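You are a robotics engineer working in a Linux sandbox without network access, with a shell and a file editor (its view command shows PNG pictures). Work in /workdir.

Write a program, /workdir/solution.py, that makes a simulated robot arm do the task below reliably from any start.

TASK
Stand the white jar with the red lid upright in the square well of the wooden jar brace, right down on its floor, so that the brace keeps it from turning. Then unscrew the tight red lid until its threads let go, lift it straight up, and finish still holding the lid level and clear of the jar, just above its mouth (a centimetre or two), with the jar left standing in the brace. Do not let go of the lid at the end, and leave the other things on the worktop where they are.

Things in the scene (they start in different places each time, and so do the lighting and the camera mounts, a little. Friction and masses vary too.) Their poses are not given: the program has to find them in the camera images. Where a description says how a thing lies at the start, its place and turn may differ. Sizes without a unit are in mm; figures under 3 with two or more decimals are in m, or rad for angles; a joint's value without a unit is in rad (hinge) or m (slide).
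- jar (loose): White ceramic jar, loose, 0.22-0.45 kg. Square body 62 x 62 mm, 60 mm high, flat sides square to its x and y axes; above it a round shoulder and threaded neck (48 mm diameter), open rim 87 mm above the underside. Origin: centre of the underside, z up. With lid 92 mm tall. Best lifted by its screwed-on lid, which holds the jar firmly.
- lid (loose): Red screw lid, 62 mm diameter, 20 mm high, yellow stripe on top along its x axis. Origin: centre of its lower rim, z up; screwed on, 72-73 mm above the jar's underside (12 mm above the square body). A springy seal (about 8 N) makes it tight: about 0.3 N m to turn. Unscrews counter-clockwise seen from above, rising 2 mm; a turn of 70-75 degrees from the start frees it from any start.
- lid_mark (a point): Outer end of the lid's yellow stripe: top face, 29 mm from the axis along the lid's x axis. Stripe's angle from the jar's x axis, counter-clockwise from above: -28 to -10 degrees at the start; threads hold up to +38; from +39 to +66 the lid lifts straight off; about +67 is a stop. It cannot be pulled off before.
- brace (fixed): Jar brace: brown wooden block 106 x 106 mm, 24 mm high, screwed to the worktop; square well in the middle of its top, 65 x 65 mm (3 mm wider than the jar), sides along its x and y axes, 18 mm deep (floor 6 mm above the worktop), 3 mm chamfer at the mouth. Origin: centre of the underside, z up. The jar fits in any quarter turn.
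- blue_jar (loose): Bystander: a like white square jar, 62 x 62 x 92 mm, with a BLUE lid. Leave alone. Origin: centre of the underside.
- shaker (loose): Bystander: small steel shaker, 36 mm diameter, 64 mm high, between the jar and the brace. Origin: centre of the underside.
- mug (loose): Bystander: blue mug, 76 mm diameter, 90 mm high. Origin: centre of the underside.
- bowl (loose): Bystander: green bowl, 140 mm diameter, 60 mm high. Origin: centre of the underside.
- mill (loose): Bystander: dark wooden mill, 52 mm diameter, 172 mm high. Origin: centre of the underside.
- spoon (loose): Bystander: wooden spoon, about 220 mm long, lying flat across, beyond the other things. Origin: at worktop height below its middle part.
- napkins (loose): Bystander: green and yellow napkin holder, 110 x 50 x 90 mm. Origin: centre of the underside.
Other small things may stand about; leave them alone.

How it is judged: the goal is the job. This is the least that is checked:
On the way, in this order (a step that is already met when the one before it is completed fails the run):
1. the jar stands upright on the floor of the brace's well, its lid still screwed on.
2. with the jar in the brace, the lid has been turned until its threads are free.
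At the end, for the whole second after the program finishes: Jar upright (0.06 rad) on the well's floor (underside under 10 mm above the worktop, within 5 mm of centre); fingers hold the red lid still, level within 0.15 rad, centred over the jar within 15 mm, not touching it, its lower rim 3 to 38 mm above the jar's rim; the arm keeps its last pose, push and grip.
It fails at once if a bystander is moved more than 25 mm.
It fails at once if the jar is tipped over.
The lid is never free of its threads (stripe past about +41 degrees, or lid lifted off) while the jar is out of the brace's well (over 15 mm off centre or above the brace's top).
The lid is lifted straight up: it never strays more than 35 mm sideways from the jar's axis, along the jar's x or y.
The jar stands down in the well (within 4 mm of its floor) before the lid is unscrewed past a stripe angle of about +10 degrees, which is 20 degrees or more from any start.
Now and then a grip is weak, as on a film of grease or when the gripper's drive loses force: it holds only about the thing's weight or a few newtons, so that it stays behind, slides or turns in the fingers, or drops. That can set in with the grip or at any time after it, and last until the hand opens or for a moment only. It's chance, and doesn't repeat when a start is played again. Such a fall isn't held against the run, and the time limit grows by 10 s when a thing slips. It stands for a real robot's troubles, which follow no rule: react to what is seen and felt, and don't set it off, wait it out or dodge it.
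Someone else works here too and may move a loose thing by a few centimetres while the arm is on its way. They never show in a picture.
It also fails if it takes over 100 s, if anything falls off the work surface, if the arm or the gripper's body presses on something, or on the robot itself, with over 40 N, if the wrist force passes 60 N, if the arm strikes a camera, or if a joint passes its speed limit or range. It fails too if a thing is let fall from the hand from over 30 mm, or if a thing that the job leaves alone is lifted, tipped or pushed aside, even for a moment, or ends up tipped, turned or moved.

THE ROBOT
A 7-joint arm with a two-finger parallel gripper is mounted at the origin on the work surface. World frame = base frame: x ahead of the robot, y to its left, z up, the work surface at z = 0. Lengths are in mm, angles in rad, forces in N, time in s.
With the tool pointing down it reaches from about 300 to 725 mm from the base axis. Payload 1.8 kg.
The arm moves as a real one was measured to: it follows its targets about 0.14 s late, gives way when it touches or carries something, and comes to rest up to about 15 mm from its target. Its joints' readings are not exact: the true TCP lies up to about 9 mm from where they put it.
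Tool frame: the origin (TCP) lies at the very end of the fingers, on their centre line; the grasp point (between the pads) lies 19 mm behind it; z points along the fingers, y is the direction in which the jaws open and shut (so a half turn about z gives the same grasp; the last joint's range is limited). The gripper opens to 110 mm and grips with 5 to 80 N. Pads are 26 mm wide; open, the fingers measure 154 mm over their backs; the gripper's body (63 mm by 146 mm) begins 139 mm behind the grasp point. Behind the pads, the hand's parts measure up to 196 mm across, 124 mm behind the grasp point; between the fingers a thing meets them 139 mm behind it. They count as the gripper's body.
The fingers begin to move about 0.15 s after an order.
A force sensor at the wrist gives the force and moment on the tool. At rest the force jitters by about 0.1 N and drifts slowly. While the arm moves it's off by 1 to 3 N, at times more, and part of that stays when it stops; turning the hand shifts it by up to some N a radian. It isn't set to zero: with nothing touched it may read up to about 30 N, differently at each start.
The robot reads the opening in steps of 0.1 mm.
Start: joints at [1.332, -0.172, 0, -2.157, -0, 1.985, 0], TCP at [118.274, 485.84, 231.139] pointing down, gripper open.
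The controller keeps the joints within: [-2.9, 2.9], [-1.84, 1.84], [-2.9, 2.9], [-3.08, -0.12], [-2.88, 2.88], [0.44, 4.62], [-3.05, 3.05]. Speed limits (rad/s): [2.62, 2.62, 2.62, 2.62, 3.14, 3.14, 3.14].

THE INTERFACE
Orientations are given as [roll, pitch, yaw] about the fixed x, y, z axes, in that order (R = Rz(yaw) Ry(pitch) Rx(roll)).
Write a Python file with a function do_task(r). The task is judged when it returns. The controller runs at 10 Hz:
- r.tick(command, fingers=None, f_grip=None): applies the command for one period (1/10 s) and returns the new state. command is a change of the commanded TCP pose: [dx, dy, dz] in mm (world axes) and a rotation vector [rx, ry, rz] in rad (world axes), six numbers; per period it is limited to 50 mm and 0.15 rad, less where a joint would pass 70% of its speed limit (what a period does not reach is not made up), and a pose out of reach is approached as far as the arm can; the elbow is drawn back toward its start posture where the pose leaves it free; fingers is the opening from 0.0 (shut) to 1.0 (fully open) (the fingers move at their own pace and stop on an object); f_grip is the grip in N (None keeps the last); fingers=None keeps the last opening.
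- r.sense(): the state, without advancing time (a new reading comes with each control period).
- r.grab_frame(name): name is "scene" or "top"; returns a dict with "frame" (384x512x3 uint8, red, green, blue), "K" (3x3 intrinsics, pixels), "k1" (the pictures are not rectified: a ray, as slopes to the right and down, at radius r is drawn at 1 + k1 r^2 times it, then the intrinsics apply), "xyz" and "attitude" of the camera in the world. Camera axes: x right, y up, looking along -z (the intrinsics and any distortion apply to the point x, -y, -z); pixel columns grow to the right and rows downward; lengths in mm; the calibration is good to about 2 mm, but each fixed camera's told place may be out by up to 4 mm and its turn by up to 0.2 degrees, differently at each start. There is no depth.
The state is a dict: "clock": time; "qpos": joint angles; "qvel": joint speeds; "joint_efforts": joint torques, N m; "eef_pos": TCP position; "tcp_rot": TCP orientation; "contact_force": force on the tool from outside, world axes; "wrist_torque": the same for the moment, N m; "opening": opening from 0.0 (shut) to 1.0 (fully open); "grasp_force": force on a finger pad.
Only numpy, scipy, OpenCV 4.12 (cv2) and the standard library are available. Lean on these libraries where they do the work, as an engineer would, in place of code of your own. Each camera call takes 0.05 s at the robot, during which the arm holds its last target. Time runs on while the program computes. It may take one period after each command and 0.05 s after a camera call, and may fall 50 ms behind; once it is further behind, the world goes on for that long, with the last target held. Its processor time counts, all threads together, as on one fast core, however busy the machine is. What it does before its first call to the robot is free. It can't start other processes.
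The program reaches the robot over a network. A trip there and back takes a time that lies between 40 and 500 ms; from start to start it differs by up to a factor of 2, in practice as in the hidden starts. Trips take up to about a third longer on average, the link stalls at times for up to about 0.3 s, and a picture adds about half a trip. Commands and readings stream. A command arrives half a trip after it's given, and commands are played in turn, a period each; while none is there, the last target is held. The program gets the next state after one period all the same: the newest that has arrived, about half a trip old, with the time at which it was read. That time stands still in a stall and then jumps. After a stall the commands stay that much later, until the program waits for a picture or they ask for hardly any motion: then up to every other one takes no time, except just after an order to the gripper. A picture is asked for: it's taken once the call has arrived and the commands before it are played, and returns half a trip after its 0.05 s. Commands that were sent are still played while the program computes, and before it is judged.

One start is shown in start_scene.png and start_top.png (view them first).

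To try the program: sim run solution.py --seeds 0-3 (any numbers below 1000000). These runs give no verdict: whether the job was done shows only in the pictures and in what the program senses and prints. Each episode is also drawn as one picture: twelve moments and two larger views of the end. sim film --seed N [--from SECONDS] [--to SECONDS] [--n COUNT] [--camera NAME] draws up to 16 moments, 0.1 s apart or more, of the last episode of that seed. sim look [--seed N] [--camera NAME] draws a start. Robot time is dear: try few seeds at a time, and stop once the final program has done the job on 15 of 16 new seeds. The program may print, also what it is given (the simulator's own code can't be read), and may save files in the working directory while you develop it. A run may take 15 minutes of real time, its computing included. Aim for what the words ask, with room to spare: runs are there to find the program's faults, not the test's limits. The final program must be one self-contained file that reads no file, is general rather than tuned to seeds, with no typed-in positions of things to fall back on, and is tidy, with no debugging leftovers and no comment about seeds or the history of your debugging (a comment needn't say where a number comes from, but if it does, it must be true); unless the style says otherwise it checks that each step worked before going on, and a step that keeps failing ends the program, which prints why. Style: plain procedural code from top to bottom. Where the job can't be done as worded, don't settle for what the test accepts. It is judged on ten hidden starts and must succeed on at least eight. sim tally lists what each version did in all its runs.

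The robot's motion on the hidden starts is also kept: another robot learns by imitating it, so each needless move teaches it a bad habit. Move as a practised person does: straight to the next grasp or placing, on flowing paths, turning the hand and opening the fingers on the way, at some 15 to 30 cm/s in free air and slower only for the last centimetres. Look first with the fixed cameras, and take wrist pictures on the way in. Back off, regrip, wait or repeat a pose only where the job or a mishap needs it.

View /workdir/start_scene.png

View /workdir/start_top.png

```bash
cd /workdir; ls -la; sim --help; sim run --help; sim look --help; sim film --help; nproc; python3 -V; python3 -c "import matplotlib"
```

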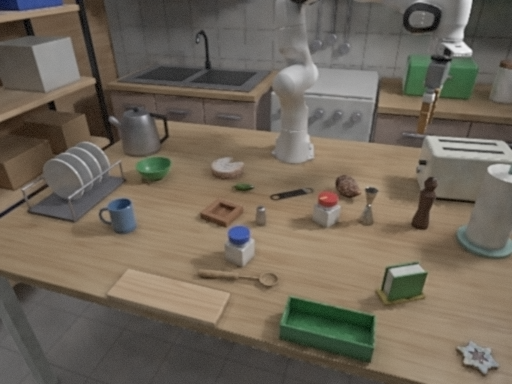

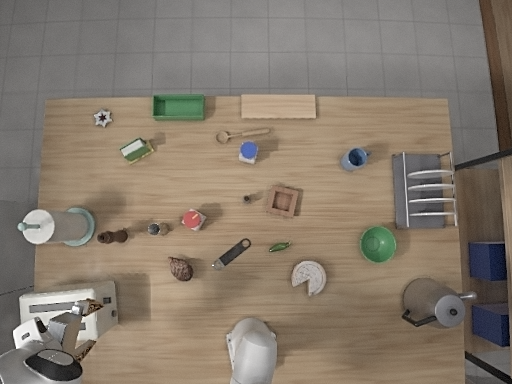

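```text
total 540
drwxr-xr-x  3 agent agent   4096 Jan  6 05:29 .
drwxr-xr-x 23 root  root    4096 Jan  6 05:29 ..
drwxr-xr-x  2 agent agent   4096 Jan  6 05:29 pics
-rw-r--r--  1 agent agent 272040 Jan  1  1970 start_scene.png
-rw-r--r--  1 agent agent 262411 Jan  1  1970 start_top.png
usage: sim [-h] {run,look,film,tally} ...

positional arguments:
  {run,look,film,tally}

options:
  -h, --help            show this help message and exit
usage: sim run [-h] [--seeds SEEDS] [--film] program

positional arguments:
  program

options:
  -h, --help     show this help message and exit
  --seeds SEEDS
  --film
usage: sim look [-h] [--seed SEED] [--camera CAMERA]

options:
  -h, --help       show this help message and exit
  --seed SEED
  --camera CAMERA
usage: sim film [-h] [--seed SEED] [--from START] [--to STOP] [--n N]
                [--camera CAMERA]

options:
  -h, --help       show this help message and exit
  --seed SEED
  --from START
  --to STOP
  --n N
  --camera CAMERA
4
Python 3.13.15
Traceback (most recent call last):
  File "<string>", line 1, in <module>
    import matplotlib
ModuleNotFoundError: No module named 'matplotlib'
```

```bash
cd /workdir; mkdir -p d; cat > grab.py <<'E'
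import numpy as np, pickle, time, os
def do_task(r):
    s=r.sense(); print(s)
    out={'s':s}
    for n in ('top','scene'):
        out[n]=[r.grab_frame(n) for _ in range(2)]
        print(n,{k:v for k,v in out[n][0].items() if k!='frame'}, r.sense()['clock'])
    k=len([f for f in os.listdir('/workdir/d') if f.startswith('g')])
    pickle.dump(out,open('/workdir/d/g%d_%d.pkl'%(k,time.time_ns()%100000),'wb'))
E
time sim run grab.py --seeds 0-3; ls d pics; sim look --seed 5; ls pics
```

```text
seed 0: ran (3.22 s)
  peaks (forces smoothed over 0.04 s; joint_speed as a share of its limit): {'wrist_N': 0.04, 'joint_speed': 0.0}
  printed:
    {'clock': 0.0, 'qpos': array([ 1.33199538e+00, -1.71158033e-01, -1.48317245e-03, -2.15624176e+00,
           -4.15165122e-07,  1.98517330e+00,  8.21655909e-06]), 'qvel': array([-3.69765233e-03, -1.68311883e-03, -3.01487675e-03, -4.61778162e-05,
            1.76918988e-03,  5.56460193e-03,  5.83006104e-04]), 'joint_efforts': array([  0.17118888, -27.09303145,   0.11491865,  25.0708785 ,
             0.73137401,   2.62532453,  -0.04361822]), 'eef_pos': array([119.00806756, 485.86505522, 231.0884522 ]), 'tcp_rot': array([-3.14134041e+00, -8.93787027e-05,  1.33052581e+00]), 'contact_force': array([ 2.40748389,  4.57538373, -7.66046312]), 'wrist_torque': array([ 0.12103631, -0.14814991, -0.0518086 ]), 'grasp_force': 0.0, 'opening': 1.0004343891402716}
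    top {'K': array([[311.82759097,   0.        , 255.76793711],
           [  0.        , 311.82759097, 191.72965011],
           [  0.        ,   0.        ,   1.        ]]), 'k1': -0.06398331418268967, 'xyz': array([ 396.39628395,  -16.12914557, 1237.9983823 ]), 'attitude': array([ 1.22907433e-01, -2.40116259e-05, -1.55833743e+00])} 0.8
    scene {'K': array([[374.83065409,   0.        , 247.96586934],
           [  0.        , 374.83065409, 196.42438731],
           [  0.        ,   0.        ,   1.        ]]), 'k1': -0.011016147183339034, 'xyz': array([1494.96153212,  291.48965603,  724.38787541]), 'attitude': array([ 0.99843624, -0.00648713,  1.88674655])} 1.75
seed 1: ran (3.65 s)
  peaks (forces smoothed over 0.04 s; joint_speed as a share of its limit): {'wrist_N': 0.04, 'joint_speed': 0.0}
  printed:
    {'clock': 0.0, 'qpos': array([ 1.33200075e+00, -1.71153109e-01, -1.49066498e-03, -2.15624711e+00,
            1.10252017e-06,  1.98518751e+00, -2.40271994e-06]), 'qvel': array([-0.0031589 , -0.00031489,  0.00401417,  0.00314104,  0.00223166,
            0.00276807,  0.00163852]), 'joint_efforts': array([  0.1717698 , -27.08870886,   0.11699668,  25.07602406,
             0.73522452,   2.62698471,  -0.0436859 ]), 'eef_pos': array([119.00901522, 485.86704917, 231.08471122]), 'tcp_rot': array([-3.14133776e+00, -9.33186006e-05,  1.33053380e+00]), 'contact_force': array([ 0.66703927, -4.39877974, -1.9763505 ]), 'wrist_torque': array([-0.04915382,  0.00741288, -0.04504049]), 'grasp_force': 0.0, 'opening': 1.0004343891402716}
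    top {'K': array([[311.82759097,   0.        , 255.76793711],
           [  0.        , 311.82759097, 191.72965011],
           [  0.        ,   0.        ,   1.        ]]), 'k1': -0.06398331418268967, 'xyz': array([ 398.22939472,    3.79185885, 1221.47408511]), 'attitude': array([ 0.12640264, -0.02694817, -1.55663096])} 0.9583
    scene {'K': array([[374.83065409,   0.        , 247.96586934],
           [  0.        , 374.83065409, 196.42438731],
           [  0.        ,   0.        ,   1.        ]]), 'k1': -0.011016147183339034, 'xyz': array([1478.24714457,  311.65352855,  726.7413482 ]), 'attitude': array([0.97663038, 0.01783066, 1.90448195])} 2.1833
seed 2: ran (3.02 s)
  peaks (forces smoothed over 0.04 s; joint_speed as a share of its limit): {'wrist_N': 0.04, 'joint_speed': 0.0}
  printed:
    {'clock': 0.0, 'qpos': array([ 1.33200799e+00, -1.71152925e-01, -1.48720956e-03, -2.15624226e+00,
           -4.74270821e-06,  1.98519182e+00,  1.17777715e-06]), 'qvel': array([ 0.00228322,  0.00115508,  0.00224422, -0.00273209,  0.00177685,
            0.0008882 ,  0.00049966]), 'joint_efforts': array([  0.1711109 , -27.09267651,   0.11053623,  25.07083135,
             0.73255823,   2.6256179 ,  -0.04829378]), 'eef_pos': array([119.0063608 , 485.87135814, 231.08729004]), 'tcp_rot': array([-3.14134370e+00, -1.02292304e-04,  1.33054321e+00]), 'contact_force': array([-0.18046446, -1.64584344, -6.58383124]), 'wrist_torque': array([ 0.04713911,  0.0970013 , -0.02649689]), 'grasp_force': 0.0, 'opening': 1.0004343891402716}
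    top {'K': array([[311.82759097,   0.        , 255.76793711],
           [  0.        , 311.82759097, 191.72965011],
           [  0.        ,   0.        ,   1.        ]]), 'k1': -0.06398331418268967, 'xyz': array([ 394.29504913,  -23.91035286, 1220.4857039 ]), 'attitude': array([ 0.11955646,  0.02994629, -1.56813718])} 0.725
    scene {'K': array([[374.83065409,   0.        , 247.96586934],
           [  0.        , 374.83065409, 196.42438731],
           [  0.        ,   0.        ,   1.        ]]), 'k1': -0.011016147183339034, 'xyz': array([1468.12351985,  316.11623019,  720.896823  ]), 'attitude': array([ 1.00103939, -0.01550252,  1.91176763])} 1.5917
seed 3: ran (3.1 s)
  peaks (forces smoothed over 0.04 s; joint_speed as a share of its limit): {'wrist_N': 0.04, 'joint_speed': 0.0}
  printed:
    {'clock': 0.0, 'qpos': array([ 1.33200277e+00, -1.71153892e-01, -1.49257565e-03, -2.15624288e+00,
            8.33343077e-06,  1.98518468e+00,  2.87190166e-06]), 'qvel': array([ 3.60100601e-04,  1.88220233e-03, -6.90723059e-04, -1.87429071e-03,
           -8.08372124e-06, -2.27015237e-03,  1.92126922e-05]), 'joint_efforts': array([  0.17549945, -27.09083061,   0.112793  ,  25.06688373,
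             0.73244585,   2.62812684,  -0.04278376]), 'eef_pos': array([119.00714113, 485.86843917, 231.0868566 ]), 'tcp_rot': array([-3.14133081e+00, -9.55041863e-05,  1.33052576e+00]), 'contact_force': array([2.17083522, 0.01998729, 0.2588173 ]), 'wrist_torque': array([ 0.00046436, -0.03121925, -0.01925845]), 'grasp_force': 0.0, 'opening': 1.0004343891402716}
    top {'K': array([[311.82759097,   0.        , 255.76793711],
           [  0.        , 311.82759097, 191.72965011],
           [  0.        ,   0.        ,   1.        ]]), 'k1': -0.06398331418268967, 'xyz': array([ 423.43292104,  -27.5500308 , 1253.81757956]), 'attitude': array([ 0.0825181 ,  0.00594347, -1.55596748])} 0.7667
    scene {'K': array([[374.83065409,   0.        , 247.96586934],
           [  0.        , 374.83065409, 196.42438731],
           [  0.        ,   0.        ,   1.        ]]), 'k1': -0.011016147183339034, 'xyz': array([1484.47998935,  315.45444622,  721.43331528]), 'attitude': array([1.01435725, 0.00348939, 1.91765829])} 1.6667
4 run
d:
g0_82186.pkl
g1_72820.pkl
g2_12312.pkl
g3_45079.pkl

pics:
picture: /workdir/pics/look_1.png
look_1.png

real	0m11.575s
user	0m0.034s
sys	0m0.022s
```

```bash
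cd /workdir; sim run grab.py --seeds 4-15 | grep -E "^seed"; cat > viz.py <<'E'
import numpy as np, pickle, glob, cv2
from scipy.spatial.transform import Rotation as Rot
def load():
    fs=sorted(glob.glob('d/g*.pkl'),key=lambda f:int(f[3:].split('_')[0]))
    return [pickle.load(open(f,'rb')) for f in fs]
def proj(c,P):
    R=Rot.from_euler('xyz',c['attitude']).as_matrix()
    q=(np.atleast_2d(P)-c['xyz'])@R
    s=np.c_[q[:,0],-q[:,1]]/-q[:,2:3]
    s=s*(1+c['k1']*(s**2).sum(1,keepdims=True))
    return s*np.diag(c['K'])[:2]+c['K'][:2,2]
if __name__=='__main__':
    D=load()
    for n,(w,h) in (('top',(170,130)),('scene',(200,130))):
        T=[]
        for d in D[:12]:
            c=d[n][0]; u,v=proj(c,[530,30,30])[0].astype(int)
            T.append(cv2.resize(c['frame'][v-h//2:v+h//2,u-w//2:u+w//2,::-1],None,fx=3,fy=3,interpolation=cv2.INTER_CUBIC))
        cv2.imwrite('pics/%s.png'%n,np.vstack([np.hstack(T[i:i+3]) for i in range(0,12,3)]))
    print(np.std(D[0]['top'][0]['frame'].astype(float)-D[0]['top'][1]['frame']))
E
python3 viz.py
```

View /workdir/pics/top.png

View /workdir/pics/scene.png

```text
seed 4: ran (3.28 s)
seed 5: ran (3.31 s)
seed 6: ran (2.85 s)
seed 7: ran (3.28 s)
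seed 8: ran (3.43 s)
seed 9: ran (3.13 s)
seed 10: ran (3.76 s)
seed 11: ran (3.28 s)
seed 12: ran (3.48 s)
seed 13: ran (3.37 s)
seed 14: ran (3.43 s)
seed 15: ran (3.07 s)
2.7008400145546214
```

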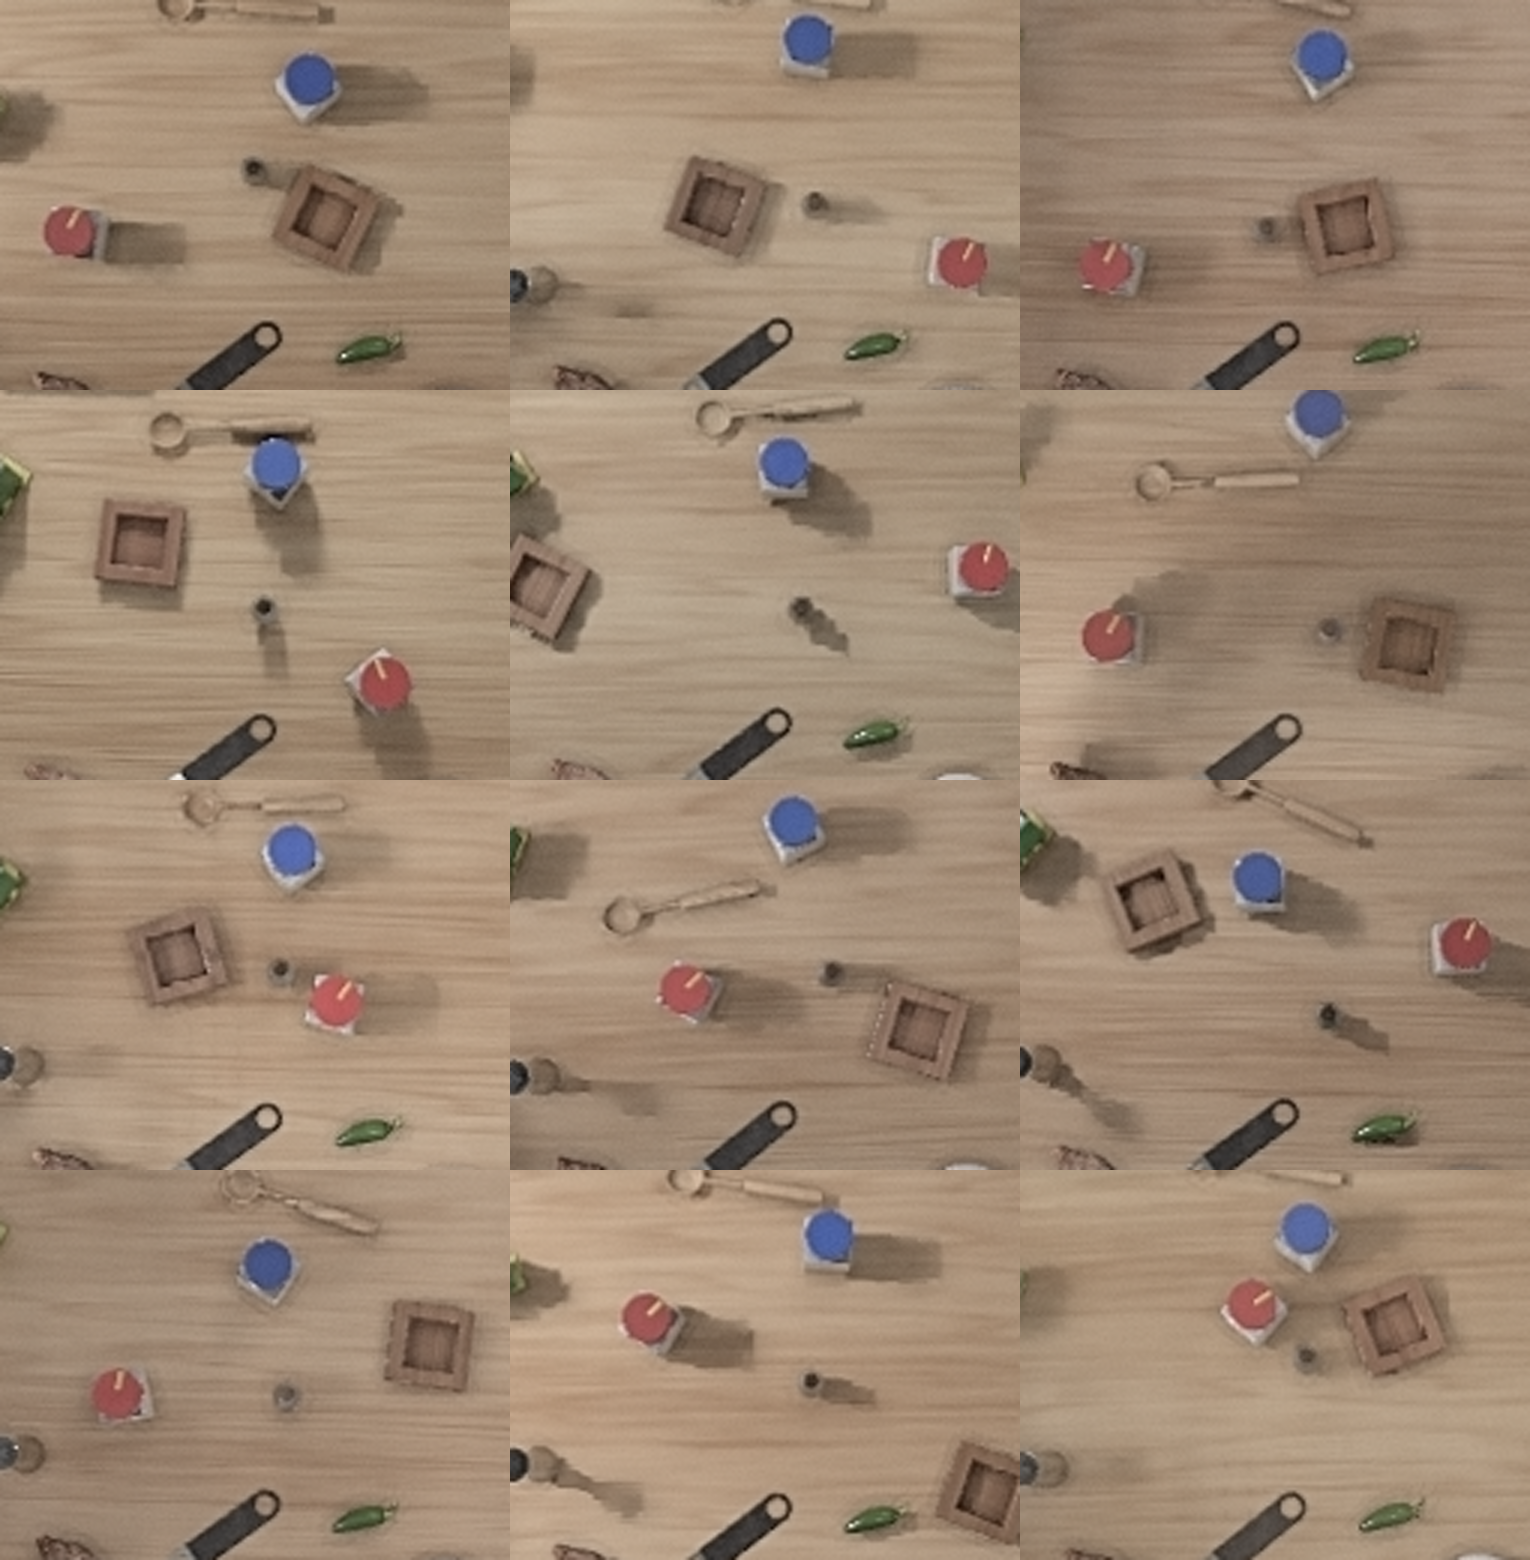

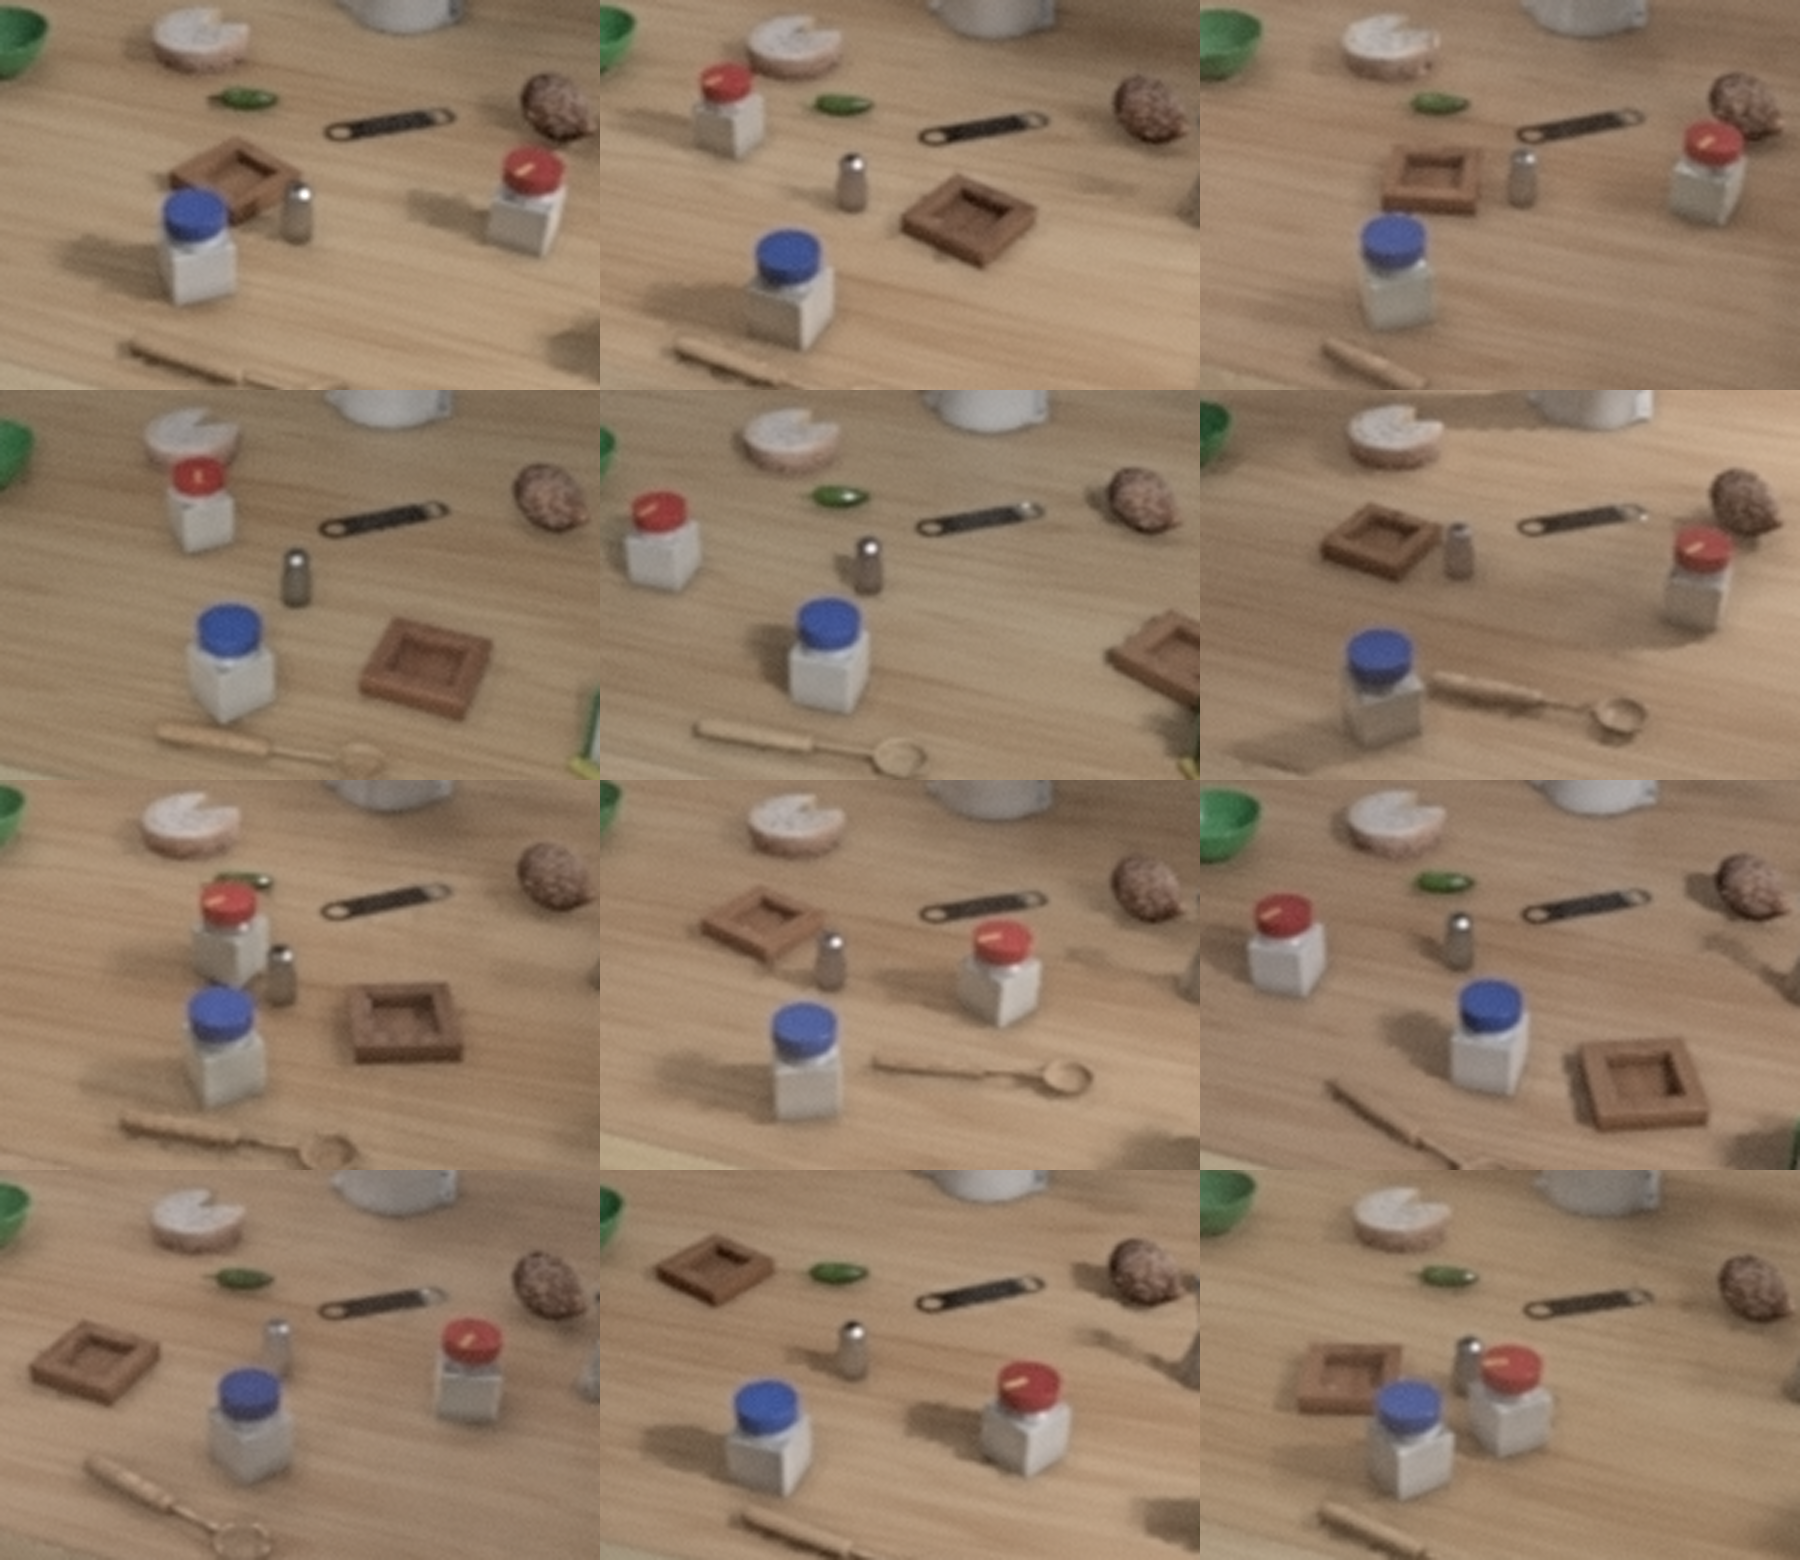

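```bash
cd /workdir; cat > v2.py <<'E'
from viz import *
D=load()
xs=np.arange(800,250,-3.);ys=np.arange(450,-450,-3.)
X,Y=np.meshgrid(xs,ys,indexing='ij')
T=[]
for i in (0,2,5,6,7,13):
    c=D[i]['top'][0]
    m=proj(c,np.c_[X.ravel(),Y.ravel(),X.ravel()*0+24]).reshape(*X.shape,2).astype('f4')
    im=cv2.remap(c['frame'],m,None,cv2.INTER_LINEAR)
    L=np.log(im.astype('f4')+5)
    a=L[...,0]-L[...,1]; a-=np.median(a); b=L[...,1]-L[...,2]; b-=np.median(b)
    g=lambda a:cv2.cvtColor(np.clip(128+a*600,0,255).astype('u1'),cv2.COLOR_GRAY2BGR)
    T.append(np.hstack([im[...,::-1],g(a),g(b)]))
cv2.imwrite('pics/a.png',cv2.resize(np.vstack(T),None,fx=1.5,fy=1.5))
E
python3 v2.py
```

View /workdir/pics/a.png

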